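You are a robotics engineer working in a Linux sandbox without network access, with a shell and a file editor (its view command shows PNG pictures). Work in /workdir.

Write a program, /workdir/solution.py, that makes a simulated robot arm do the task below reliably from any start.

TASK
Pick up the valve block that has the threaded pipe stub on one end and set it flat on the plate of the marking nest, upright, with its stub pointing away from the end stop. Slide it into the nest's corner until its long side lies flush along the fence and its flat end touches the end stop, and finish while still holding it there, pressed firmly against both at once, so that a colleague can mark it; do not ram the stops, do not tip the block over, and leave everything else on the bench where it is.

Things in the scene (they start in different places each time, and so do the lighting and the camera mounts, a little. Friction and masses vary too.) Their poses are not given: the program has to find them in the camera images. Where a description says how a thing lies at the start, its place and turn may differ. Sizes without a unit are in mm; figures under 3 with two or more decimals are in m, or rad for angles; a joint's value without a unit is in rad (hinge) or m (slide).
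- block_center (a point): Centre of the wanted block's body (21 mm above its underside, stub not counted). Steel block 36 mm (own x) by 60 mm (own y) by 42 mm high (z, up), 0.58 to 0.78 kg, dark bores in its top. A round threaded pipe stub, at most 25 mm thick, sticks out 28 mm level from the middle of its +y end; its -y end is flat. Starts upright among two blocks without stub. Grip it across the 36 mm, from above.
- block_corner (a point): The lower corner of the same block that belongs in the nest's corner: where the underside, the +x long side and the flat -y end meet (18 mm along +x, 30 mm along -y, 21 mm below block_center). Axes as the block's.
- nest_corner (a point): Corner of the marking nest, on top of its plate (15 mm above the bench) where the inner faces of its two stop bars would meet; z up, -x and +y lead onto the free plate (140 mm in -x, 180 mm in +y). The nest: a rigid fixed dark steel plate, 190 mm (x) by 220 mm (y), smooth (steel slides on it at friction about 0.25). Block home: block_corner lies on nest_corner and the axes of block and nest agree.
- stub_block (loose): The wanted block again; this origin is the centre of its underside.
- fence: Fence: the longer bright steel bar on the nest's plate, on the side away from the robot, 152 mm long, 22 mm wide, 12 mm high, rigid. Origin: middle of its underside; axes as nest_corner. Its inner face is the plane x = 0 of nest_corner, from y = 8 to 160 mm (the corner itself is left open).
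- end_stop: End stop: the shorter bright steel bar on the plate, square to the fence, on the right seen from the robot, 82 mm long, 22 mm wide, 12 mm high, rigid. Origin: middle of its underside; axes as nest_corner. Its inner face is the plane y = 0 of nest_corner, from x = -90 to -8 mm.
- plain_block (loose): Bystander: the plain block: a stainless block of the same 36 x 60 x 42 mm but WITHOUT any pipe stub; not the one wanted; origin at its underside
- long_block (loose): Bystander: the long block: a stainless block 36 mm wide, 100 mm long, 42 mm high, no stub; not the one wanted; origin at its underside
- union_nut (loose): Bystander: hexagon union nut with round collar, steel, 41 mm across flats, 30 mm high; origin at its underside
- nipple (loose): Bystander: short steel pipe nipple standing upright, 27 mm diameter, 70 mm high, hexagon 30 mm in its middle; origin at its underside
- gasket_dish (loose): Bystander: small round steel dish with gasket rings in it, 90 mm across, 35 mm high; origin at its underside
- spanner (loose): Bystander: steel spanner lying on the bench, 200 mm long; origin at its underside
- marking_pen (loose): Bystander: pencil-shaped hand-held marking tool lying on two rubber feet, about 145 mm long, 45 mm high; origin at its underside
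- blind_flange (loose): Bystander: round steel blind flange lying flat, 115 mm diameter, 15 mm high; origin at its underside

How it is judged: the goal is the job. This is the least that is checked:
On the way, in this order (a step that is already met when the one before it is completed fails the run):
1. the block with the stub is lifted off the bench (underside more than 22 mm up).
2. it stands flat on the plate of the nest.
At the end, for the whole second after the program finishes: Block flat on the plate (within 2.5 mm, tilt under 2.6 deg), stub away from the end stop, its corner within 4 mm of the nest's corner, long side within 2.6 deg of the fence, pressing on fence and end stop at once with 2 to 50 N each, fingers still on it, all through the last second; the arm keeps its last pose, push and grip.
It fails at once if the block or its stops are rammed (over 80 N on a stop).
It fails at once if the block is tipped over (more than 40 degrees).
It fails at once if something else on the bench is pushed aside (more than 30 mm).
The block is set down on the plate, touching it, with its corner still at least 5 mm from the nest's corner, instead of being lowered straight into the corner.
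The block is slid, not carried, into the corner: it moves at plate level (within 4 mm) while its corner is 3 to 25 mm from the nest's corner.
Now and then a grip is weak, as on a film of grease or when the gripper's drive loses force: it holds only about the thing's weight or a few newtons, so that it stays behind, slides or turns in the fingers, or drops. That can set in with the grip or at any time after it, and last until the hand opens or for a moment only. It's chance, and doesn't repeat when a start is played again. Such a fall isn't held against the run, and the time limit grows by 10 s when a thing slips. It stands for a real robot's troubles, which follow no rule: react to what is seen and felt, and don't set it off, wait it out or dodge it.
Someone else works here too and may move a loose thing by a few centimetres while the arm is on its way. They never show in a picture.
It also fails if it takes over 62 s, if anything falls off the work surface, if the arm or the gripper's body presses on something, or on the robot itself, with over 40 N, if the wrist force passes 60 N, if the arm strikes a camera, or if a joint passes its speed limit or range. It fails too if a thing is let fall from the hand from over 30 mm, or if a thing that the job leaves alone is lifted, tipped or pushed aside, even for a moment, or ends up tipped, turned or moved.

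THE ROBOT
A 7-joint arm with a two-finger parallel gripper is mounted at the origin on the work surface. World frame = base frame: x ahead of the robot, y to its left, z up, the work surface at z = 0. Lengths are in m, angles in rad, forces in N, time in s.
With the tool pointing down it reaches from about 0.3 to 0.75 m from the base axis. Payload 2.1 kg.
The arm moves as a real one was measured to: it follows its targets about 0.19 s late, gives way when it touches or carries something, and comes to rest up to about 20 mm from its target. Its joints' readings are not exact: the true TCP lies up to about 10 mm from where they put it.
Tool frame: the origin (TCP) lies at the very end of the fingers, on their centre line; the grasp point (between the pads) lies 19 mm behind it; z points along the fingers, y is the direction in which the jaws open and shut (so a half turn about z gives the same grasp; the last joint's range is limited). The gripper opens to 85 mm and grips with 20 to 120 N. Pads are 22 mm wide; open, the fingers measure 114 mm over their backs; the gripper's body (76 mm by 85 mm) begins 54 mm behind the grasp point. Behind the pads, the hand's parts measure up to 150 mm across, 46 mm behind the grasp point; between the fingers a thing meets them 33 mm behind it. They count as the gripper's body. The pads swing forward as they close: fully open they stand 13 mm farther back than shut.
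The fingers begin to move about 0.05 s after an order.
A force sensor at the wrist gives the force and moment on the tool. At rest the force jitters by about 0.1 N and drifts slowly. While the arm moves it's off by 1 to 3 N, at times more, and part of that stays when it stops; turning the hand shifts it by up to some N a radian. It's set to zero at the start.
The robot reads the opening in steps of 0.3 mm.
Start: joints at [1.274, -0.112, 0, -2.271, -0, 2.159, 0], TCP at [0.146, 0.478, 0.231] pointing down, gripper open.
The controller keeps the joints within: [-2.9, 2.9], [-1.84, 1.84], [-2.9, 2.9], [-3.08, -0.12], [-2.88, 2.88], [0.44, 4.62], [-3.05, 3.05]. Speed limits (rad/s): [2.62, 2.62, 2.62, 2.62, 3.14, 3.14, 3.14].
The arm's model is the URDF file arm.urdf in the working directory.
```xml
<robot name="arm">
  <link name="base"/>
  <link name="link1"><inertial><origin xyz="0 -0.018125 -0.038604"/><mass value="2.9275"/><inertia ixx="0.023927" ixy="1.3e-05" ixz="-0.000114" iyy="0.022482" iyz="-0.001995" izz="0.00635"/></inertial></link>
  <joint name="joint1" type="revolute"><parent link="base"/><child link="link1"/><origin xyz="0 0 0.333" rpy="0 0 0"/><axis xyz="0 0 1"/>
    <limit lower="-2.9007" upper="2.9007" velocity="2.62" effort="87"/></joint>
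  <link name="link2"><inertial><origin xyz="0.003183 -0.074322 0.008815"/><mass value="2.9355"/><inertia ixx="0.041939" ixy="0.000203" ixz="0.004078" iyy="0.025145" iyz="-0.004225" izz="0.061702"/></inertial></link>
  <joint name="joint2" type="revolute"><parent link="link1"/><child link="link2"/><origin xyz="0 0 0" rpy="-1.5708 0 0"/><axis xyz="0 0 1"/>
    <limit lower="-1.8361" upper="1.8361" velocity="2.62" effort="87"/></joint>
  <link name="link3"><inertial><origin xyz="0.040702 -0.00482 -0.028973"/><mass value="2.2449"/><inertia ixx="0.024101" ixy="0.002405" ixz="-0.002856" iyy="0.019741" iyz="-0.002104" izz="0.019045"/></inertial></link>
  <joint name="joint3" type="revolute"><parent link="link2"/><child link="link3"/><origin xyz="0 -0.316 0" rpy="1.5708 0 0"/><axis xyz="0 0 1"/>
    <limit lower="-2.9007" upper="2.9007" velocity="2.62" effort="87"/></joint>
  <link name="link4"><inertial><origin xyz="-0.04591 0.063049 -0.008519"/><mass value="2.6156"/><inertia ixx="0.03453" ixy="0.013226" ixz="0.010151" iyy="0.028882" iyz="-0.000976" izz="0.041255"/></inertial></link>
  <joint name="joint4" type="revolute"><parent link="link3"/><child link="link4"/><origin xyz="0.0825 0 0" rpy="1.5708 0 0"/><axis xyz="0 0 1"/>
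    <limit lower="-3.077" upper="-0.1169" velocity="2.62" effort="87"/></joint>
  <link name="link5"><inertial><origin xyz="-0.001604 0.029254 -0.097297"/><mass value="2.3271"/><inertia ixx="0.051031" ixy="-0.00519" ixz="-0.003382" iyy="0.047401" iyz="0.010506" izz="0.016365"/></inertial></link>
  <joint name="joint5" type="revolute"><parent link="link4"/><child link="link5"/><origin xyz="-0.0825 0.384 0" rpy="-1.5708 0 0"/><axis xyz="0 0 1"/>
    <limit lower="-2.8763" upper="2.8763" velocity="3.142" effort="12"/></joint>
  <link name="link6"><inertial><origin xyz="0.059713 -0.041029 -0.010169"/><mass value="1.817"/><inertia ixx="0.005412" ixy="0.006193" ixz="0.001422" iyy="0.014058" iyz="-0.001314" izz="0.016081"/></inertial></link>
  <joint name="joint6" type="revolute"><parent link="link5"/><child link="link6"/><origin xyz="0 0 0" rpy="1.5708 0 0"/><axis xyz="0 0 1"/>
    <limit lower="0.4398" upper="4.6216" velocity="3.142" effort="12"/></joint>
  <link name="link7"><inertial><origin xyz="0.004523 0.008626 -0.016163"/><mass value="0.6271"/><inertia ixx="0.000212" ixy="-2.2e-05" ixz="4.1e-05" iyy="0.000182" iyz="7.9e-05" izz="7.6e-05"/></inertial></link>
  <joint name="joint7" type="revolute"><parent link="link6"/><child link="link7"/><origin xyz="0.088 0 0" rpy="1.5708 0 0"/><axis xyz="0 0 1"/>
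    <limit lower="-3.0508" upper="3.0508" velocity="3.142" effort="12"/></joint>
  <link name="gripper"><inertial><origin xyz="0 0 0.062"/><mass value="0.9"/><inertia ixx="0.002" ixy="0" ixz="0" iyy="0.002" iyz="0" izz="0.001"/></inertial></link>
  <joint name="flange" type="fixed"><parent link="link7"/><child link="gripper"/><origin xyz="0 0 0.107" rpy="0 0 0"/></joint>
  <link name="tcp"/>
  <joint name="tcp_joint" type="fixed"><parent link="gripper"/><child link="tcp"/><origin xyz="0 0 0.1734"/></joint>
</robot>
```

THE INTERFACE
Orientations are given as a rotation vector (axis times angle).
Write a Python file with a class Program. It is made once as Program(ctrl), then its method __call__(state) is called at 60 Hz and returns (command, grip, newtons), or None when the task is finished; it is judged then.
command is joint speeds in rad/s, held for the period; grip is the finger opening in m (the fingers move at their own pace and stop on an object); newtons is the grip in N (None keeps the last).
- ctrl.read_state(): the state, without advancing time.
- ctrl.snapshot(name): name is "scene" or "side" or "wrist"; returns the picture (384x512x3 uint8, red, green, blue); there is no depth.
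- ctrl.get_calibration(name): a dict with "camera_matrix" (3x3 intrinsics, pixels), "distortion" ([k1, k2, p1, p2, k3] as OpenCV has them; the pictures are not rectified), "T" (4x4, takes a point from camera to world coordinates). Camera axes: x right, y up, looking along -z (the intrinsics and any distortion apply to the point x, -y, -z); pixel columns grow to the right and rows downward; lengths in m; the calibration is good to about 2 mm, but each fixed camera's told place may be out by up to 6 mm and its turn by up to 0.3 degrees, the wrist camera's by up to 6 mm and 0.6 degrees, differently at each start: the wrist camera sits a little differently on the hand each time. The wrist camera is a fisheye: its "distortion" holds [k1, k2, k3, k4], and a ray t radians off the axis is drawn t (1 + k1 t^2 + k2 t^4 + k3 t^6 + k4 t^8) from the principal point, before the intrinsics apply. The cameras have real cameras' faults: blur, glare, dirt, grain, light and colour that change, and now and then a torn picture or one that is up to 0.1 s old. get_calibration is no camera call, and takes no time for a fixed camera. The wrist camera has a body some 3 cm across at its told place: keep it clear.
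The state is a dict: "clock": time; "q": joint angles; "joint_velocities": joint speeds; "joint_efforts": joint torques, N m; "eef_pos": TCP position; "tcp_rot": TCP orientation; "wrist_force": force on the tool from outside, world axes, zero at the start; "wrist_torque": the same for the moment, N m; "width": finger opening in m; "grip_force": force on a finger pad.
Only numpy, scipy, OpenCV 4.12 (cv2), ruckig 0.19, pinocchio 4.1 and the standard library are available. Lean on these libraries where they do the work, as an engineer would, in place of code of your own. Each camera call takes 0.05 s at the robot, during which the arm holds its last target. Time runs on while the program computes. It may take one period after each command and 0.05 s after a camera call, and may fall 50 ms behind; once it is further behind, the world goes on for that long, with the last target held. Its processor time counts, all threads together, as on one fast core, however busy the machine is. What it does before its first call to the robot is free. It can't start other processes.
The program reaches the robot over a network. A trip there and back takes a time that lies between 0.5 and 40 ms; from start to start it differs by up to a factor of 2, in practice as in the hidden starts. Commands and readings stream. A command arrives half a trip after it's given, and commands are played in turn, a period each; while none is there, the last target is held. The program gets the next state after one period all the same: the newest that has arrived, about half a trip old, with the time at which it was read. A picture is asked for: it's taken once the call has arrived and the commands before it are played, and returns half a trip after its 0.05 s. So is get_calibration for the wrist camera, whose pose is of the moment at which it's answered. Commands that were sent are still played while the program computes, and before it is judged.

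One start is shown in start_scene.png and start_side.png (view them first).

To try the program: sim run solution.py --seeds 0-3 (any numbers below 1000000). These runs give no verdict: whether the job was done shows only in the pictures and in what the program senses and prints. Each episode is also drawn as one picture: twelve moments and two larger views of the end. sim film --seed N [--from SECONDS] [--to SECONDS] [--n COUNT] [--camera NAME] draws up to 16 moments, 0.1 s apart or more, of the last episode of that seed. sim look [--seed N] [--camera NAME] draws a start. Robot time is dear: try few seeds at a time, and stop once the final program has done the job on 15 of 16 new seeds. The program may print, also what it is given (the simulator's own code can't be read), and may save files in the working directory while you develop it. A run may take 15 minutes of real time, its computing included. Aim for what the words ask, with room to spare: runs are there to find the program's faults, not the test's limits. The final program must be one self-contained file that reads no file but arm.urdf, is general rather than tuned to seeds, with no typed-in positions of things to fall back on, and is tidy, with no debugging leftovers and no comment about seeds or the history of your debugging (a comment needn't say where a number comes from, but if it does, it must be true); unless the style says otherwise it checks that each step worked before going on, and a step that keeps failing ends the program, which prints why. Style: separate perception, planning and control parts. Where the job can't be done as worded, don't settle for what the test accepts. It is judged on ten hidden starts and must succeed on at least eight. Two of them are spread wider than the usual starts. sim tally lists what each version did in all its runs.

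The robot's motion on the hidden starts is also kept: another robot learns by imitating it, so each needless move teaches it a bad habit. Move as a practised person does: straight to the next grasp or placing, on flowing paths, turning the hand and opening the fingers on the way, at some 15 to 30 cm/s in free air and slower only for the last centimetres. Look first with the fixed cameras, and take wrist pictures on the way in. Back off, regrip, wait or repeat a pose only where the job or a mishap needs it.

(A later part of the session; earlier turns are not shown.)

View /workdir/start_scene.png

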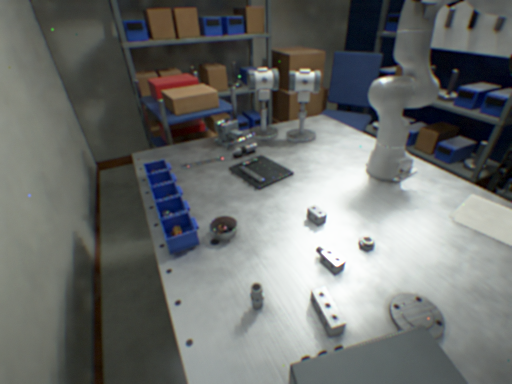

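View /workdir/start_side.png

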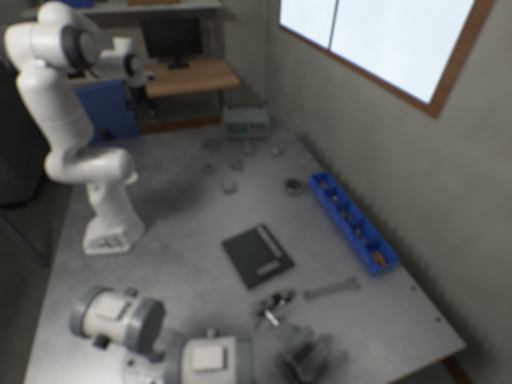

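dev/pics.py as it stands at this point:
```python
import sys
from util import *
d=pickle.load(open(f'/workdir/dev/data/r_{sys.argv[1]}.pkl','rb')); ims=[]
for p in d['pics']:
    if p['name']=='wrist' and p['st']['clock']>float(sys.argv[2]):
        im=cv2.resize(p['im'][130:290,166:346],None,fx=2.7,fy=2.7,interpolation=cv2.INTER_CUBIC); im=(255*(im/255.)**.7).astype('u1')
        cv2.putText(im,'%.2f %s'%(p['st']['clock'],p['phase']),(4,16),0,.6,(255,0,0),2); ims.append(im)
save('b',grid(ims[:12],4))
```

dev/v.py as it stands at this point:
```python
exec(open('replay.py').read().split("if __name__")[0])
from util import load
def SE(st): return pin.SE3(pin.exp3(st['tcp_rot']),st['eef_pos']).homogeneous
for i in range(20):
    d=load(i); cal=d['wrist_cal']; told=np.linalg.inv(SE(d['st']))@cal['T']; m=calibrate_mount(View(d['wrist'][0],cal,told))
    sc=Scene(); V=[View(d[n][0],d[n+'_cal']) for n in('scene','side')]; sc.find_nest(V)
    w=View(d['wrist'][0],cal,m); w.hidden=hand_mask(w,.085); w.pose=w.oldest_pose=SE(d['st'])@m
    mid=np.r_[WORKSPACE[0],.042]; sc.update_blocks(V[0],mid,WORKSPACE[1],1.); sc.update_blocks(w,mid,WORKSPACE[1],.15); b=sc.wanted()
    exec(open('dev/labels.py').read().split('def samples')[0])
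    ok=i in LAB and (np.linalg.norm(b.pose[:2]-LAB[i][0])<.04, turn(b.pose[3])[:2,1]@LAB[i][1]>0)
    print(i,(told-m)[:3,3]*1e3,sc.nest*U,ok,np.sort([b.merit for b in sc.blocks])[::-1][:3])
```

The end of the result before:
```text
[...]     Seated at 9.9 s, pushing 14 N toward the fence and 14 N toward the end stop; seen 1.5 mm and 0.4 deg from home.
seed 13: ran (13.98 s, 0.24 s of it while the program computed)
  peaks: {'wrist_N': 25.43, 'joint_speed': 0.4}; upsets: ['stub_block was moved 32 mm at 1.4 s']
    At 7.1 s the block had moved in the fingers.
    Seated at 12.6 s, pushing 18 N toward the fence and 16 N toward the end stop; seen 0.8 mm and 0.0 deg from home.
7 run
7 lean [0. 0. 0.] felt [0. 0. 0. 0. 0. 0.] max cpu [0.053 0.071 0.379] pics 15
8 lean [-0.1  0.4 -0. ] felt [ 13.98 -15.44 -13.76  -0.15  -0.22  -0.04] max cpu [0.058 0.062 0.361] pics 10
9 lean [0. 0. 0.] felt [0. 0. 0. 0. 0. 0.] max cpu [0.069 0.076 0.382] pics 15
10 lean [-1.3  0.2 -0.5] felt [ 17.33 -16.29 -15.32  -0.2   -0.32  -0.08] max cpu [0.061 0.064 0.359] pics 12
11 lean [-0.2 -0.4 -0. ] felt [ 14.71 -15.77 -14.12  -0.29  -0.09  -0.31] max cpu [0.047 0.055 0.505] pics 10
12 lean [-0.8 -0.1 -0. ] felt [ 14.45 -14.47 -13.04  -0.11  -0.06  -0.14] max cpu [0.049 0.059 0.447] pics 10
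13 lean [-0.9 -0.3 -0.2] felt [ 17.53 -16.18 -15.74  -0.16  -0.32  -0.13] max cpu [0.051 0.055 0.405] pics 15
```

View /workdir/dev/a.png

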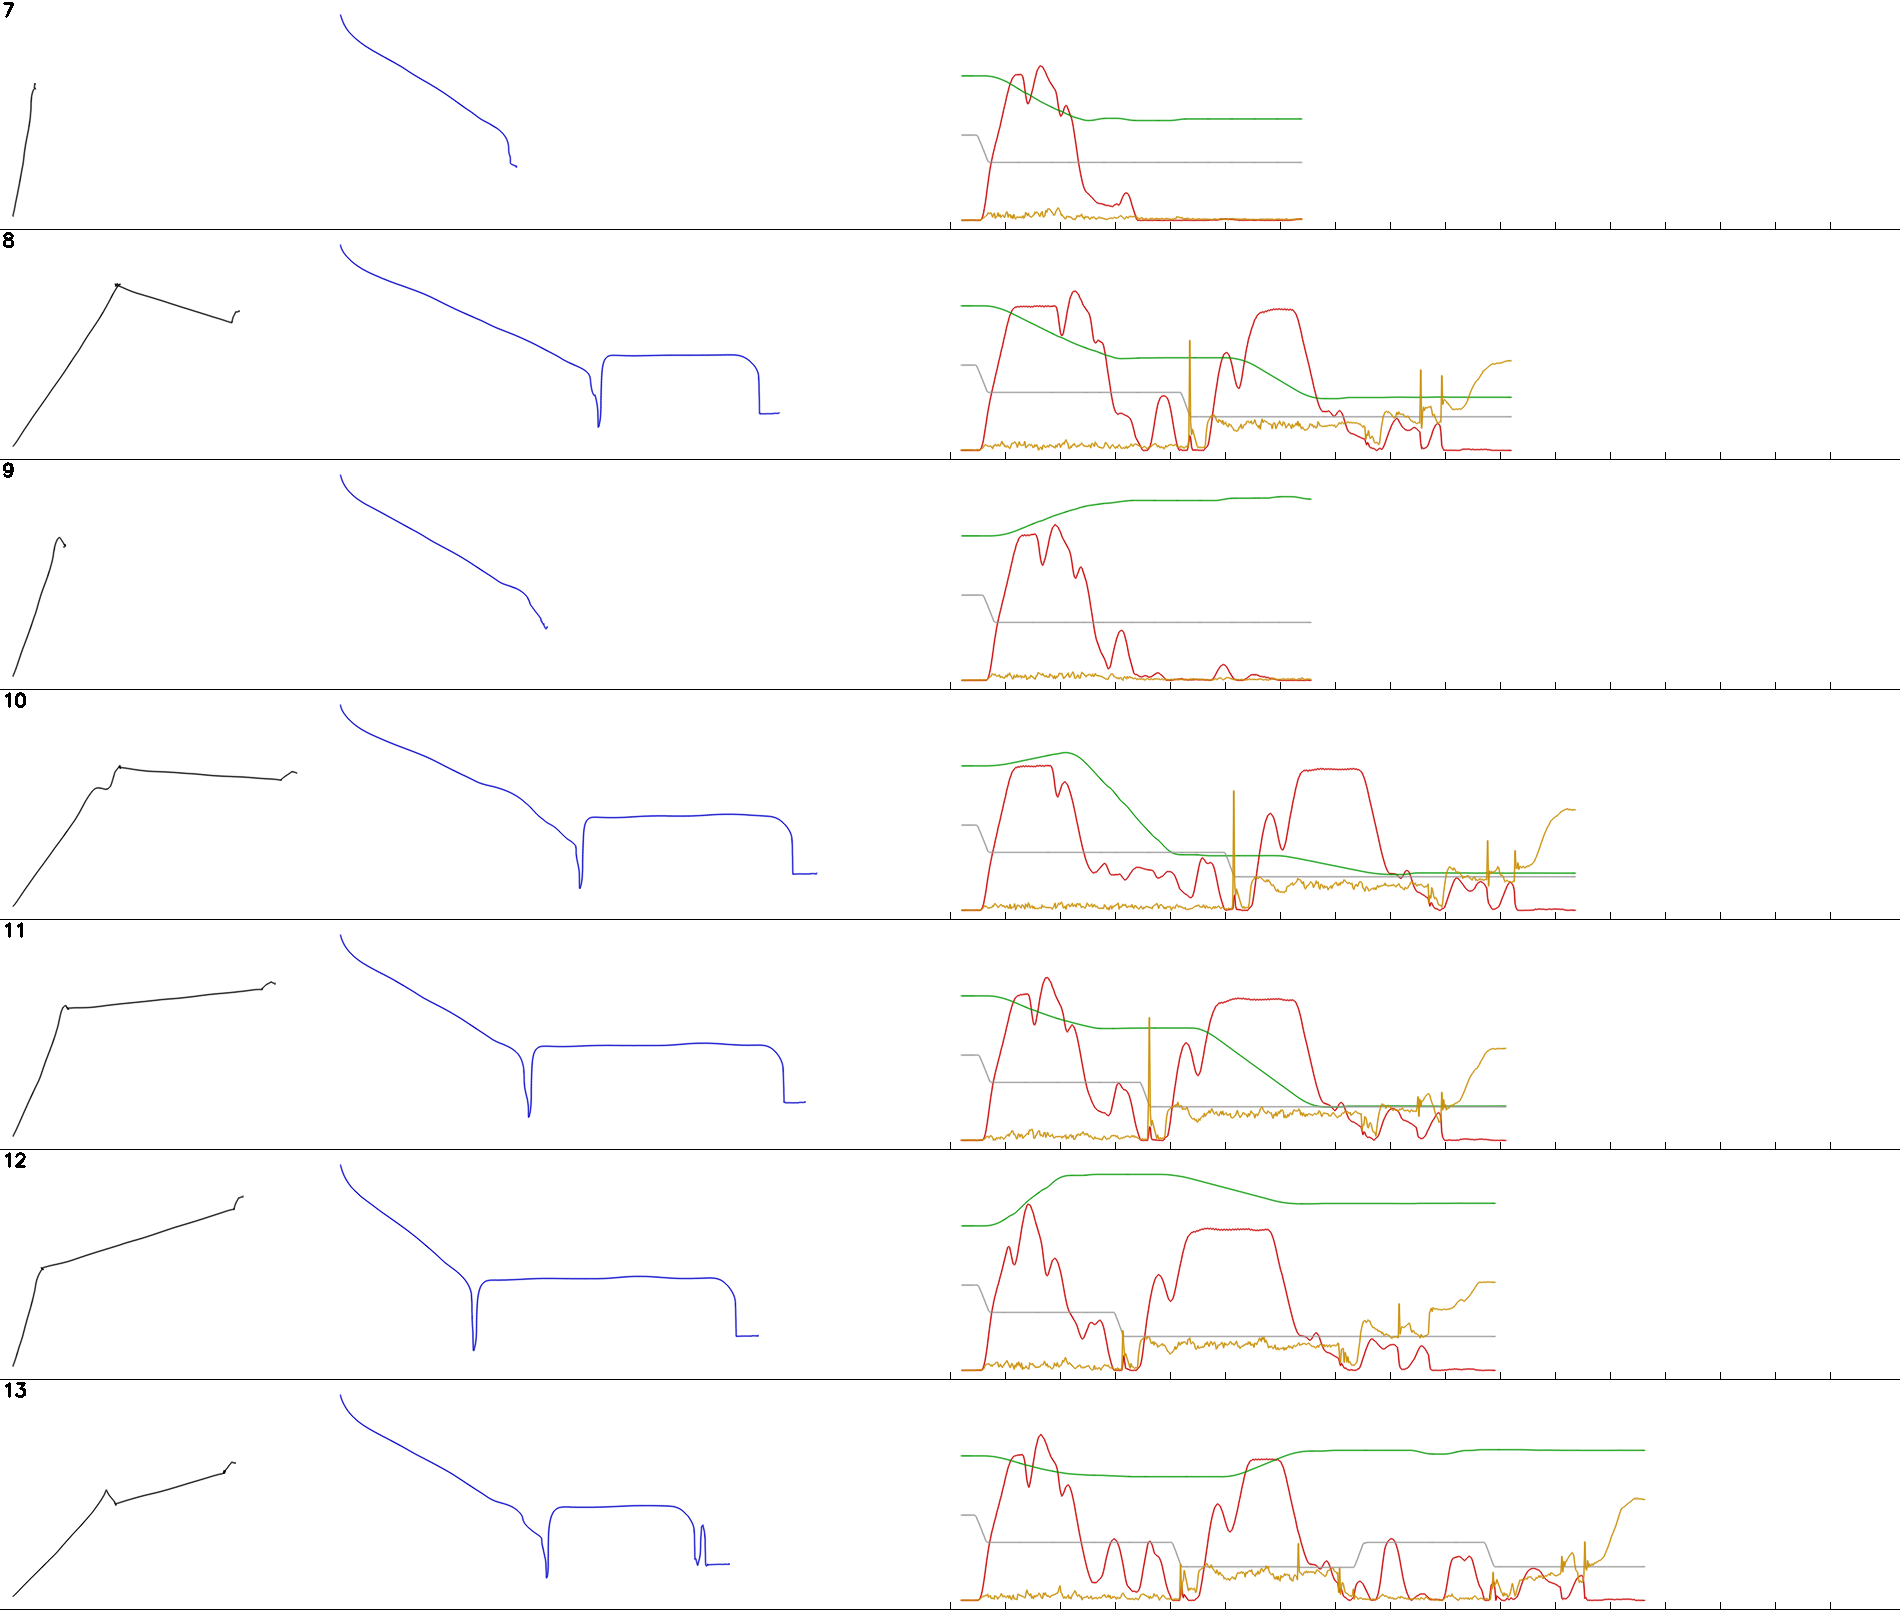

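```bash
cd /workdir/dev; for s in 7 9 10; do python pl.py $s | grep -v '^       ' | head -22;  done; python pl.py 10 | head -30; python pics.py 9 1; cp b.png c.png; python pics.py 10 1; cp b.png d.png;  python pics.py 13 5; python pl.py 13 | grep -A1 -E '^(6|7|8|9)\.'
```

View /workdir/dev/c.png

View /workdir/dev/d.png

View /workdir/dev/b.png

```text
[('survey', 0.2), ('fly', 0.42), ('job', 6.39)]
0.20 survey cpu 0.379 nest [ 595.2 -120.1   14.7  -11.2] grip None slip 0.0
      * [511.2 414.8  42.   90. ] 0.59 0.00 stub 0.34 -0.62
1.28 reach cpu 0.016 nest [ 595.2 -120.1   14.7  -11.2] grip None slip 0.0
      * [511.2 414.8  42.   90. ] 0.59 0.00 stub 0.34 -0.62
1.88 reach cpu 0.035 nest [ 595.2 -120.1   14.7  -11.2] grip None slip 0.0
      * [511.2 414.8  42.   90. ] 0.59 0.00 stub 0.34 -0.62
2.20 reach cpu 0.046 nest [ 595.2 -120.1   14.7  -11.2] grip None slip 0.0
      * [516.2 417.7  42.   93.8] 0.76 0.00 stub -0.15 -1.13
2.83 reach cpu 0.047 nest [ 595.2 -120.1   14.7  -11.2] grip None slip 0.0
      * [527.5 415.4  42.   90. ] 0.99 0.00 stub -0.40 -1.82
3.38 reach cpu 0.038 nest [ 595.2 -120.1   14.7  -11.2] grip None slip 0.0
      * [526.  414.7  42.   90. ] 1.32 0.00 stub -0.35 -2.00
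3.82 reach cpu 0.040 nest [ 595.2 -120.1   14.7  -11.2] grip None slip 0.0
      * [526.7 414.7  42.   92.6] 1.73 0.00 stub -0.26 -2.00
4.32 reach cpu 0.045 nest [ 595.2 -120.1   14.7  -11.2] grip None slip 0.0
      * [526.7 414.7  42.   92.7] 2.17 0.00 stub -0.18 -2.00
4.73 reach cpu 0.048 nest [ 595.2 -120.1   14.7  -11.2] grip None slip 0.0
      * [526.7 414.7  42.   92.7] 2.66 0.00 stub -0.00 -2.00
5.15 reach cpu 0.071 nest [ 595.2 -120.1   14.7  -11.2] grip None slip 0.0
      * [526.7 414.7  42.   92.7] 3.06 0.00 stub 0.06 -2.00
5.57 reach cpu 0.044 nest [ 595.2 -120.1   14.7  -11.2] grip None slip 0.0
[('survey', 0.2), ('fly', 0.53), ('job', 6.56)]
0.20 survey cpu 0.382 nest [624.6 -69.4  14.2  11.9] grip None slip 0.0
      * [535.6 342.4  42.   37.2] 0.49 0.00 stub 0.40 -0.69
1.54 reach cpu 0.030 nest [624.6 -69.4  14.2  11.9] grip None slip 0.0
      * [537.1 341.3  42.   37.9] 1.07 0.00 stub 0.88 -1.14
2.14 reach cpu 0.058 nest [624.6 -69.4  14.2  11.9] grip None slip 0.0
      * [530.3 334.4  42.   40.2] 1.76 0.00 stub 1.88 -1.92
2.47 reach cpu 0.039 nest [624.6 -69.4  14.2  11.9] grip None slip 0.0
      * [523.4 330.8  42.   40.9] 2.34 0.00 stub 2.00 -2.00
2.73 reach cpu 0.060 nest [624.6 -69.4  14.2  11.9] grip None slip 0.0
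      * [522.9 327.7  42.   40.7] 3.04 0.00 stub 2.00 -2.00
3.33 reach cpu 0.059 nest [624.6 -69.4  14.2  11.9] grip None slip 0.0
      * [522.9 327.7  42.   40.7] 3.04 0.00 stub 2.00 -2.00
3.75 reach cpu 0.055 nest [624.6 -69.4  14.2  11.9] grip None slip 0.0
      * [522.9 327.7  42.   40.7] 3.04 0.00 stub 2.00 -2.00
4.17 reach cpu 0.067 nest [624.6 -69.4  14.2  11.9] grip None slip 0.0
      * [522.9 327.7  42.   40.7] 3.04 0.00 stub 2.00 -2.00
4.58 reach cpu 0.054 nest [624.6 -69.4  14.2  11.9] grip None slip 0.0
      * [516.9 329.2  42.   45. ] 3.04 0.00 stub 2.00 -2.00
5.15 reach cpu 0.069 nest [624.6 -69.4  14.2  11.9] grip None slip 0.0
      * [516.9 330.7  42.   45. ] 3.04 0.00 stub 2.00 -2.00
5.57 reach cpu 0.076 nest [624.6 -69.4  14.2  11.9] grip None slip 0.0
[('survey', 0.2), ('fly', 0.42), ('descend', 4.25), ('close_hand', 4.92), ('lift', 5.28), ('carry', 5.67), ('set_down', 8.07), ('slide_home', 8.72), ('job', 11.37)]
0.20 survey cpu 0.359 nest [ 533.2 -354.6   14.7  -14.3] grip None slip 0.0
      * [571.2 175.5  42.   17.5] 0.32 0.00 stub 0.26 -0.22
1.82 reach cpu 0.036 nest [ 533.2 -354.6   14.7  -14.3] grip None slip 0.0
      * [ 454.7  143.1   42.  -135.9] 1.09 0.51 stub 0.51 -0.52
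2.78 reach cpu 0.050 nest [ 533.2 -354.6   14.7  -14.3] grip None slip 0.0
      * [554.1 176.3  42.   18.4] 2.43 0.00 stub 1.43 -1.61
3.05 reach cpu 0.051 nest [ 533.2 -354.6   14.7  -14.3] grip None slip 0.0
      * [554.1 176.3  42.   18.4] 0.97 0.00 stub 0.57 -0.64
3.65 reach cpu 0.061 nest [ 533.2 -354.6   14.7  -14.3] grip None slip 0.0
      * [547.8 171.5  42.   18.1] 2.00 0.00 stub 1.57 -1.10
4.25 reach cpu 0.064 nest [ 533.2 -354.6   14.7  -14.3] grip None slip 0.0
      * [540.2 170.8  48.5  15.8] 3.23 0.00 stub 2.00 -1.35
4.52 descend cpu 0.017 nest [ 533.2 -354.6   14.7  -14.3] grip None slip 0.0
      * [540.1 171.3  49.1  15.8] 3.23 0.00 stub 2.00 -1.35
5.28 close_hand cpu 0.012 nest [ 533.2 -354.6   20.7  -14.3] grip [  0.3  -0.1 -22.5 -90. ] slip 0.0
      * [540.7 172.3  47.7  16.1] 3.23 0.00 stub 2.00 -1.35
8.07 look_at_nest cpu 0.043 nest [ 539.5 -365.9   20.3  -12.3] grip [  0.3  -0.1 -22.5 -90. ] slip 0.06928819975752651
      * [ 507.1 -287.6   97.4  -14.8] 3.23 0.00 stub 2.00 -1.35
11.37 look_at_nest cpu 0.031 nest [ 539.8 -366.9   19.5  -12. ] grip [  0.3  -0.1 -22.5 -90. ] slip 0.09716038227672766
      * [ 528.3 -331.7   63.8  -12.6] 3.23 0.00 stub 2.00 -1.35
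cpu median 0.0
[('survey', 0.2), ('fly', 0.42), ('descend', 4.25), ('close_hand', 4.92), ('lift', 5.28), ('carry', 5.67), ('set_down', 8.07), ('slide_home', 8.72), ('job', 11.37)]
0.20 survey cpu 0.359 nest [ 533.2 -354.6   14.7  -14.3] grip None slip 0.0
        [452.1 136.   42.   42.4] 0.00 0.51 stub 0.00 0.00
        [ 586.2 -290.2   42.   165.3] 0.00 0.05 stub 0.00 0.00
        [553.4 335.   42.  171.5] 0.67 0.00 stub -0.70 -0.97
        [783.5 339.8  42.  148.6] 0.14 0.00 stub -0.31 -0.51
      * [571.2 175.5  42.   17.5] 0.32 0.00 stub 0.26 -0.22
        [401.  270.8  42.  -78.1] 0.18 0.00 stub -0.27 -0.52
        [436.2 469.5  42.   86.8] 0.11 0.00 stub 0.06 -0.11
1.82 reach cpu 0.036 nest [ 533.2 -354.6   14.7  -14.3] grip None slip 0.0
      * [ 454.7  143.1   42.  -135.9] 1.09 0.51 stub 0.51 -0.52
        [ 586.2 -290.2   42.   165.3] 0.00 0.05 stub 0.00 0.00
        [559.2 341.8  42.  171.5] 1.58 0.00 stub -1.18 -1.49
        [783.5 339.8  42.  148.6] 0.14 0.00 stub -0.31 -0.51
        [561.3 175.   42.   16.9] 1.06 0.00 stub 0.50 -0.81
        [401.  270.8  42.  -78.1] 0.07 0.00 stub -0.11 -0.21
        [436.2 469.5  42.   86.8] 0.11 0.00 stub 0.06 -0.11
2.78 reach cpu 0.050 nest [ 533.2 -354.6   14.7  -14.3] grip None slip 0.0
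        [ 456.8  135.2   42.  -135.9] 1.09 1.67 stub 0.51 -0.52
        [ 586.2 -290.2   42.   165.3] 0.00 0.05 stub 0.00 0.00
        [559.2 341.8  42.  171.5] 1.58 0.00 stub -1.18 -1.49
        [783.5 339.8  42.  148.6] 0.14 0.00 stub -0.31 -0.51
      * [554.1 176.3  42.   18.4] 2.43 0.00 stub 1.43 -1.61
        [401.  270.8  42.  -78.1] 0.03 0.00 stub -0.04 -0.08
        [436.2 469.5  42.   86.8] 0.11 0.00 stub 0.06 -0.11
3.05 reach cpu 0.051 nest [ 533.2 -354.6   14.7  -14.3] grip None slip 0.0
        [ 457.5  133.    42.  -136.6] 1.09 2.79 stub 0.51 -0.52
        [ 586.2 -290.2   42.   165.3] 0.00 0.05 stub 0.00 0.00
        [559.2 341.8  42.  171.5] 1.58 0.00 stub -1.18 -1.49
        [783.5 339.8  42.  148.6] 0.14 0.00 stub -0.31 -0.51
6.61 look_at_nest cpu 0.036 nest [ 541.6 -192.5   19.1   -7.9] grip [  0.1   2.  -20.8  90. ] slip 2.9379136262901815
      * [ 499.4 -127.5   94.9   -9.1] 4.63 0.00 stub 2.00 -0.83
7.59 reach cpu 0.051 nest [ 541.6 -192.5   19.1   -7.9] grip None slip 2.9379136262901815
        [550.7 359.3  42.  169.2] 0.00 1.33 stub 0.00 0.00
--
8.80 reach cpu 0.051 nest [ 541.6 -192.5   19.1   -7.9] grip None slip 2.9379136262901815
        [550.7 359.3  42.  169.2] 0.00 1.33 stub 0.00 0.00
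--
9.23 descend cpu 0.014 nest [ 541.6 -192.5   19.1   -7.9] grip None slip 2.9379136262901815
      * [ 498.8 -128.3   60.5   -6.8] 5.93 0.00 stub 2.00 -2.00
```

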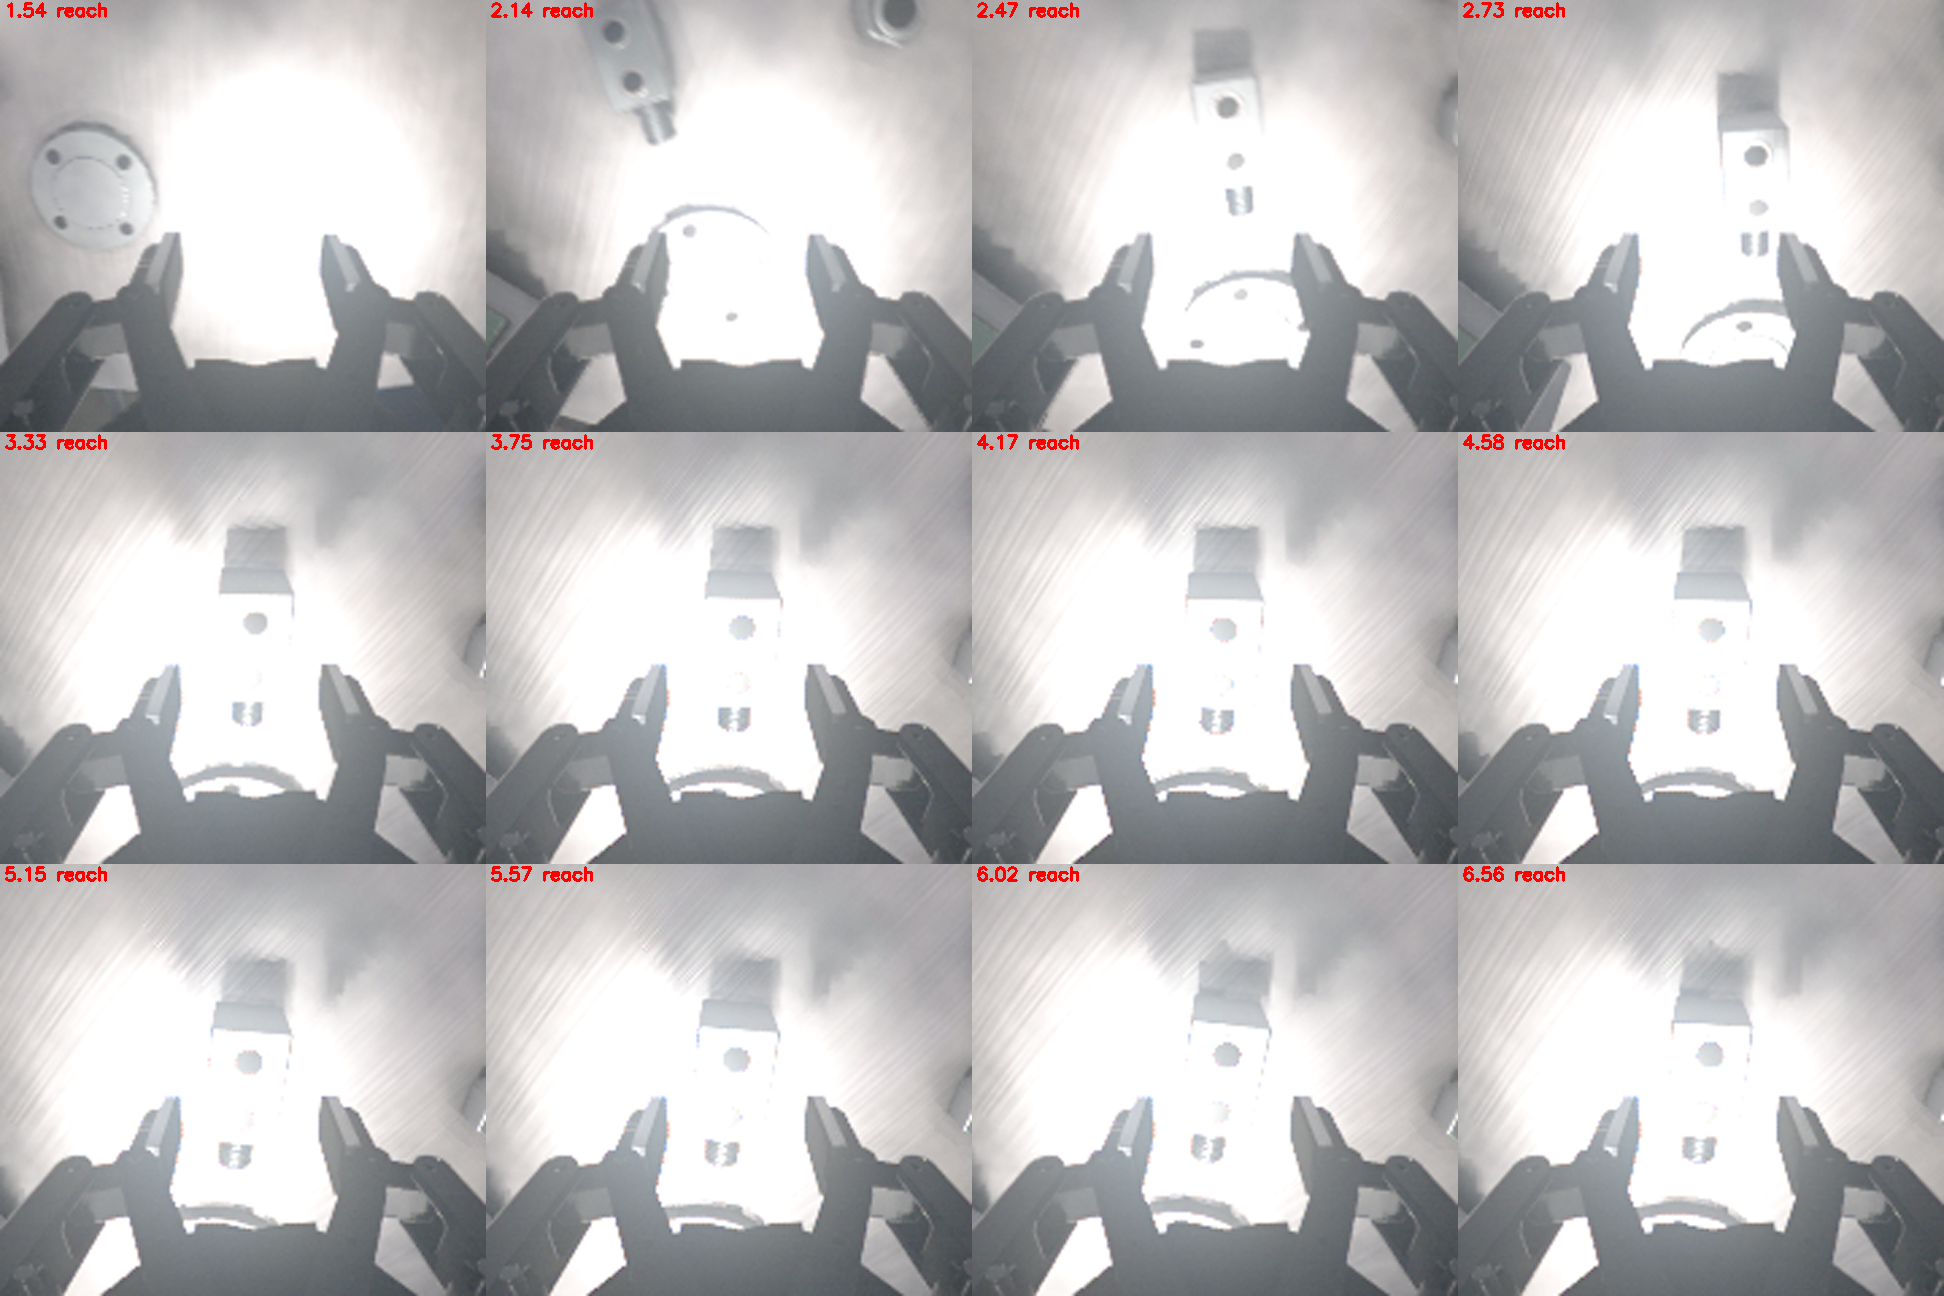

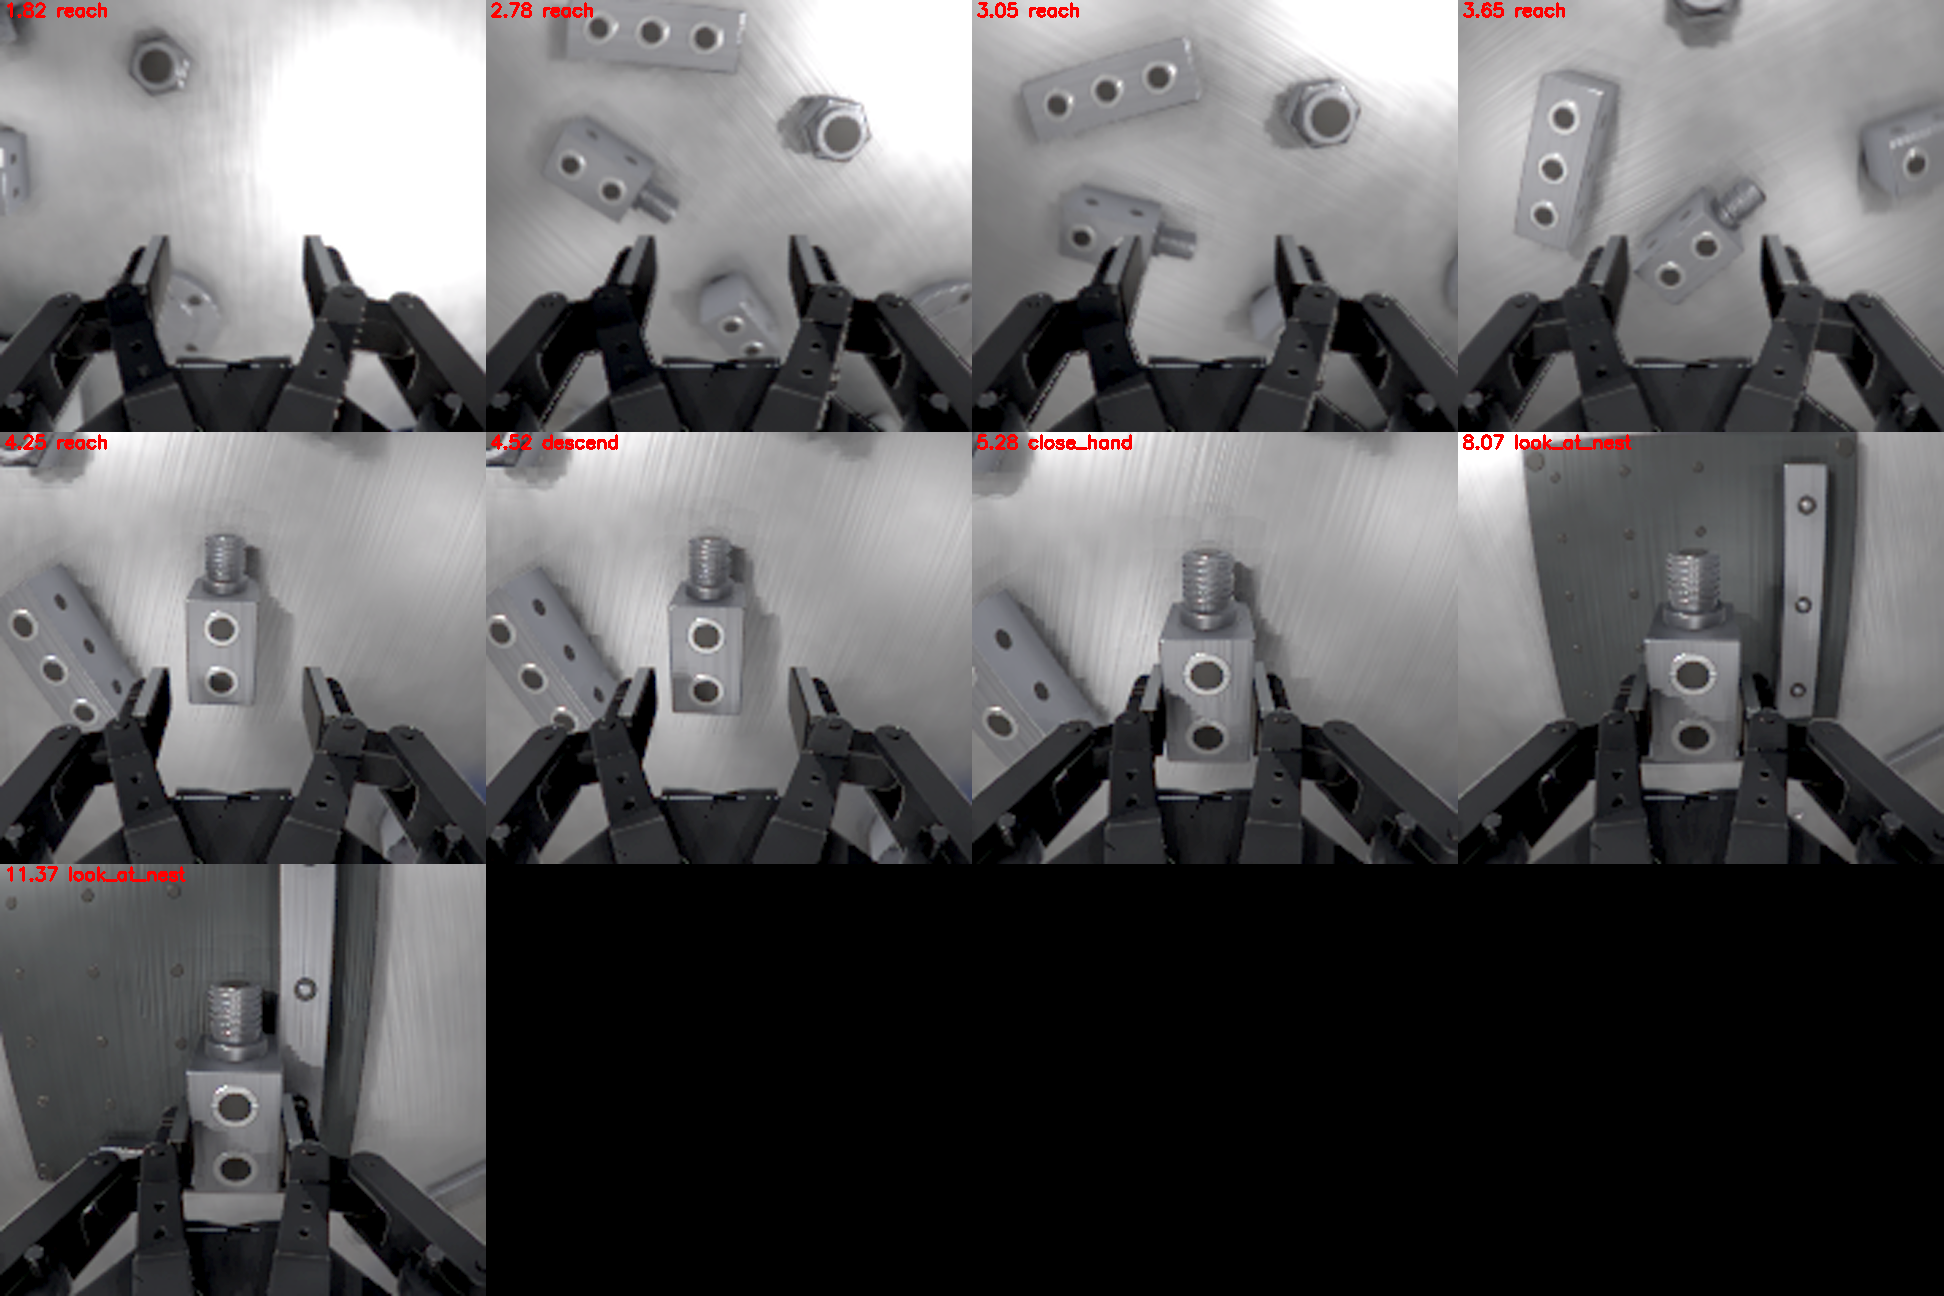

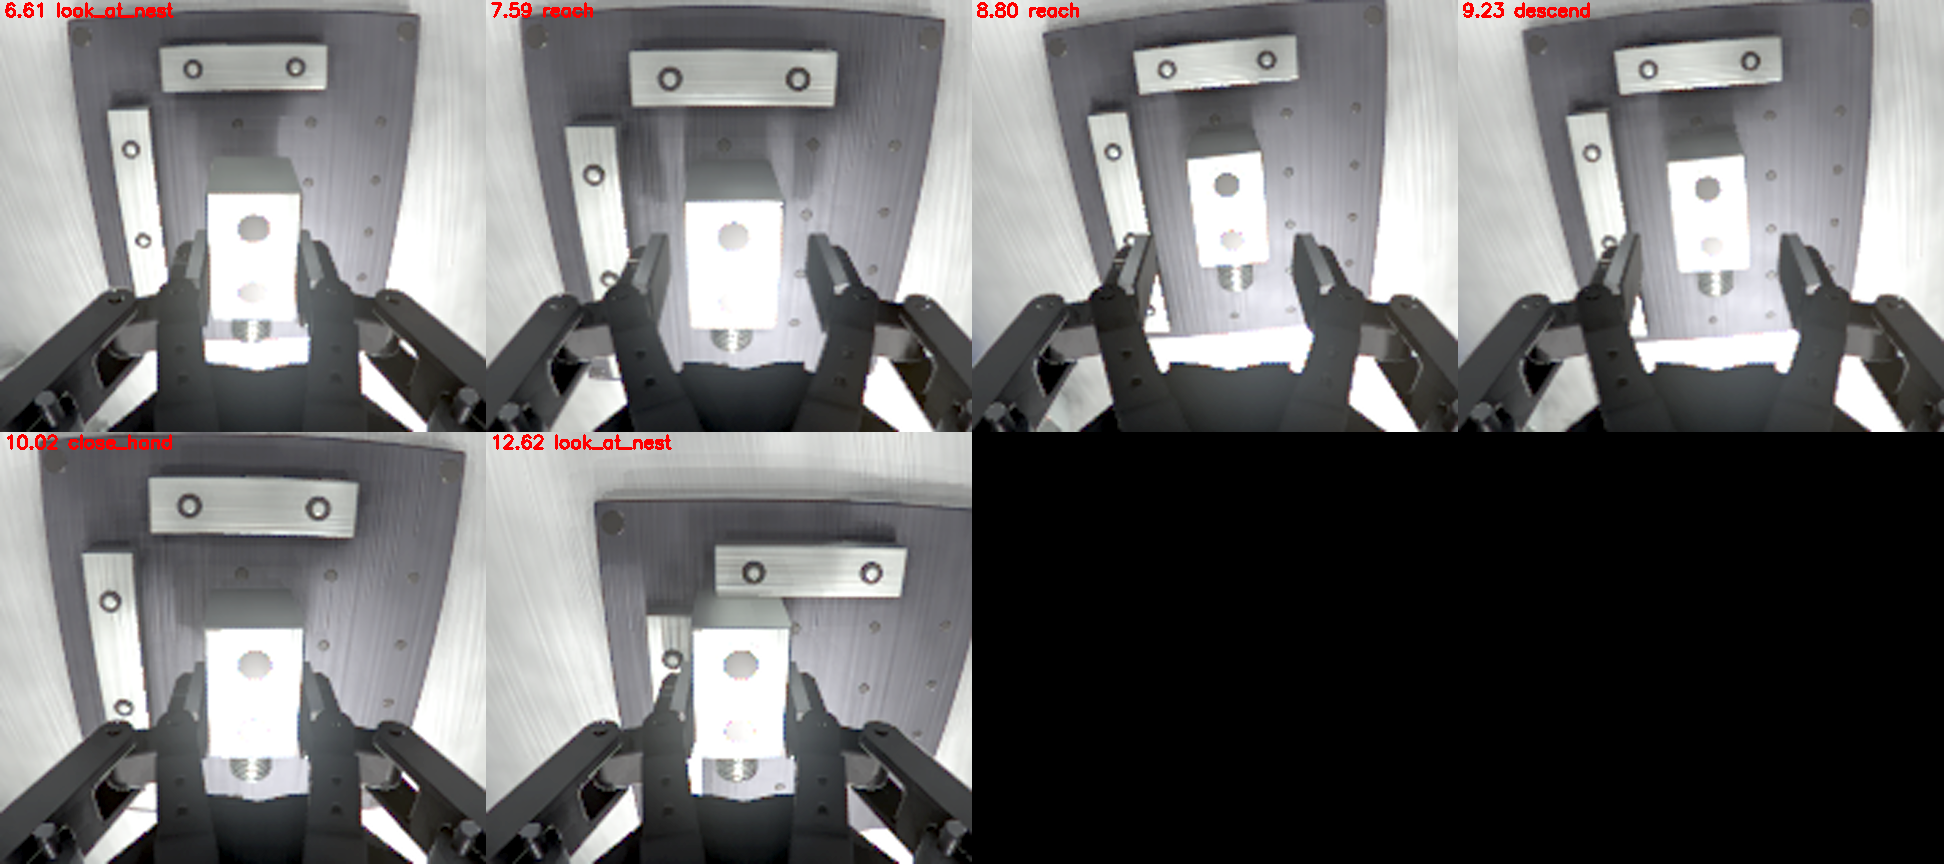

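```bash
cd /workdir/dev; cat > v.py <<'E'
exec(open('replay.py').read().split("if __name__")[0])
exec(open('dev/feat.py').read())
import pickle
D=[]
for s,d in runs():
    T={7:np.array([.525,.415,.048,1.59]),9:np.array([.519,.329,.047,.71])}.get(s,truth(d)); line=f'{s} z {T[2]*1e3:.1f}:'
    for p,v in views(d)[3:]:
        if p['phase'] not in('reach','descend','close_hand') or (s in (7,9) and p['st']['clock']>4): break
        for b in find_blocks(v,np.r_[T[:2],.046],(.28,.28)):
            if b.score<1.0: continue
            fp=v.footprint(b.pose[:3]); own=np.linalg.norm(b.pose[:2]-T[:2])<.045
            r=[find_bore(v,c) for c in place(b.pose,bore_row(b.long))]
            ok=all(x is not None for x in r)
            if ok and fp<.0024 and p['phase']=='reach':
                z=(v.eye+(np.mean(r,0)-v.eye)*.03*(1+b.long)/np.linalg.norm(r[-1]-r[0]))[2]; line+=f' {"*" if own else "L" if b.long else ""}{(z-T[2])*1e3:+.0f}({fp*1e3:.1f})'
            if not b.long and fp<.0035 and (own or b.score>1.3) and p['phase']=='reach':
                pose=Block(T).aligned(b.pose)
                for e in (0,1): D.append((s,p['st']['clock'],own and e==0,v.dazzled(place(pose,BODY[4:]*.7)),p['im'],v,pose+[0,0,0,e*np.pi]))
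        if p['phase']=='close_hand': break
    print(line)
pickle.dump(D,open('dev/data/stubs.pkl','wb'))
E=np.array([stub_evidence(x[5],x[6]) for x in D]); Y=np.array([x[2] for x in D]); ims=[]
for idx in (np.flatnonzero(Y)[np.argsort(E[Y])][:24],np.flatnonzero(~Y&(E!=0))[np.argsort(-E[~Y&(E!=0)])][:24]):
  for i in idx:
    s,t,y,dz,im,v,pose=D[i]; pl=Plan(v,np.r_[place(pose,(0,.04,-.021)),pose[3]],(.04,.04),.0005); im=cv2.cvtColor(cv2.normalize(pl.image,None,0,255,cv2.NORM_MINMAX).astype('u1'),cv2.COLOR_GRAY2RGB)
    cv2.putText(im,f'{s} {t:.1f} {E[i]:.2f}',(2,12),0,.45,(255,0,0)); ims.append(im)
save('a',grid(ims,12)); print(len(D),Y.sum())
E
OMP_NUM_THREADS=1 python v.py
```

View /workdir/dev/a.png

```text
0 z 45.9: L+3(2.2) -3(1.8) -12(2.0) *+4(1.5) *-0(1.6)
1 z 50.4: *-3(1.5) *+0(1.4)
2 z 48.8: -10(1.8) L-5(1.9) -8(1.5) *-4(1.6) L-1(1.7) -4(1.4) *-1(1.5)
3 z 45.8: -1(2.1) L-2(2.0) *+2(1.6) -7(2.1) *-3(1.6) -17(2.2)
4 z 48.2: -3(1.6) *-0(1.5)
5 z 48.0: L-3(1.9) -0(2.2) -3(1.7) L-4(1.5) *-0(1.5) -3(1.7) L-4(1.4) *+1(1.5)
6 z 47.0: L+4(2.4) +7(2.3) -5(1.7) *+0(1.7) L-4(1.6) L-2(1.9) *+1(1.5)
7 z 48.0: *+2(2.0) *+3(1.6) *+2(1.4) *+4(1.4)
8 z 51.0: L-7(1.6) -4(1.9) L-5(1.4) -4(1.6) *-0(1.9) -5(1.4) *+0(1.5) L-6(1.2)
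9 z 47.0: L+4(2.4) -2(2.0) *+7(1.6) L+5(1.7) -0(2.1) *+3(1.5) L+2(1.5) -2(2.3) *-3(1.6) L+4(1.3) +0(2.2) L+6(1.3) +0(2.2)
10 z 47.7: L+7(2.2) *+3(1.9) L+1(1.5) L+1(1.6) L-0(1.7) *-1(1.9) -5(2.0) *+1(1.6) -2(1.9) -3(1.3)
11 z 49.6: *+1(1.6) -8(2.1)
12 z 46.7: *+6(1.7) *+0(1.5)
13 z 46.7: *-5(2.0) *+0(1.4) *+1(1.4)
156 41
```

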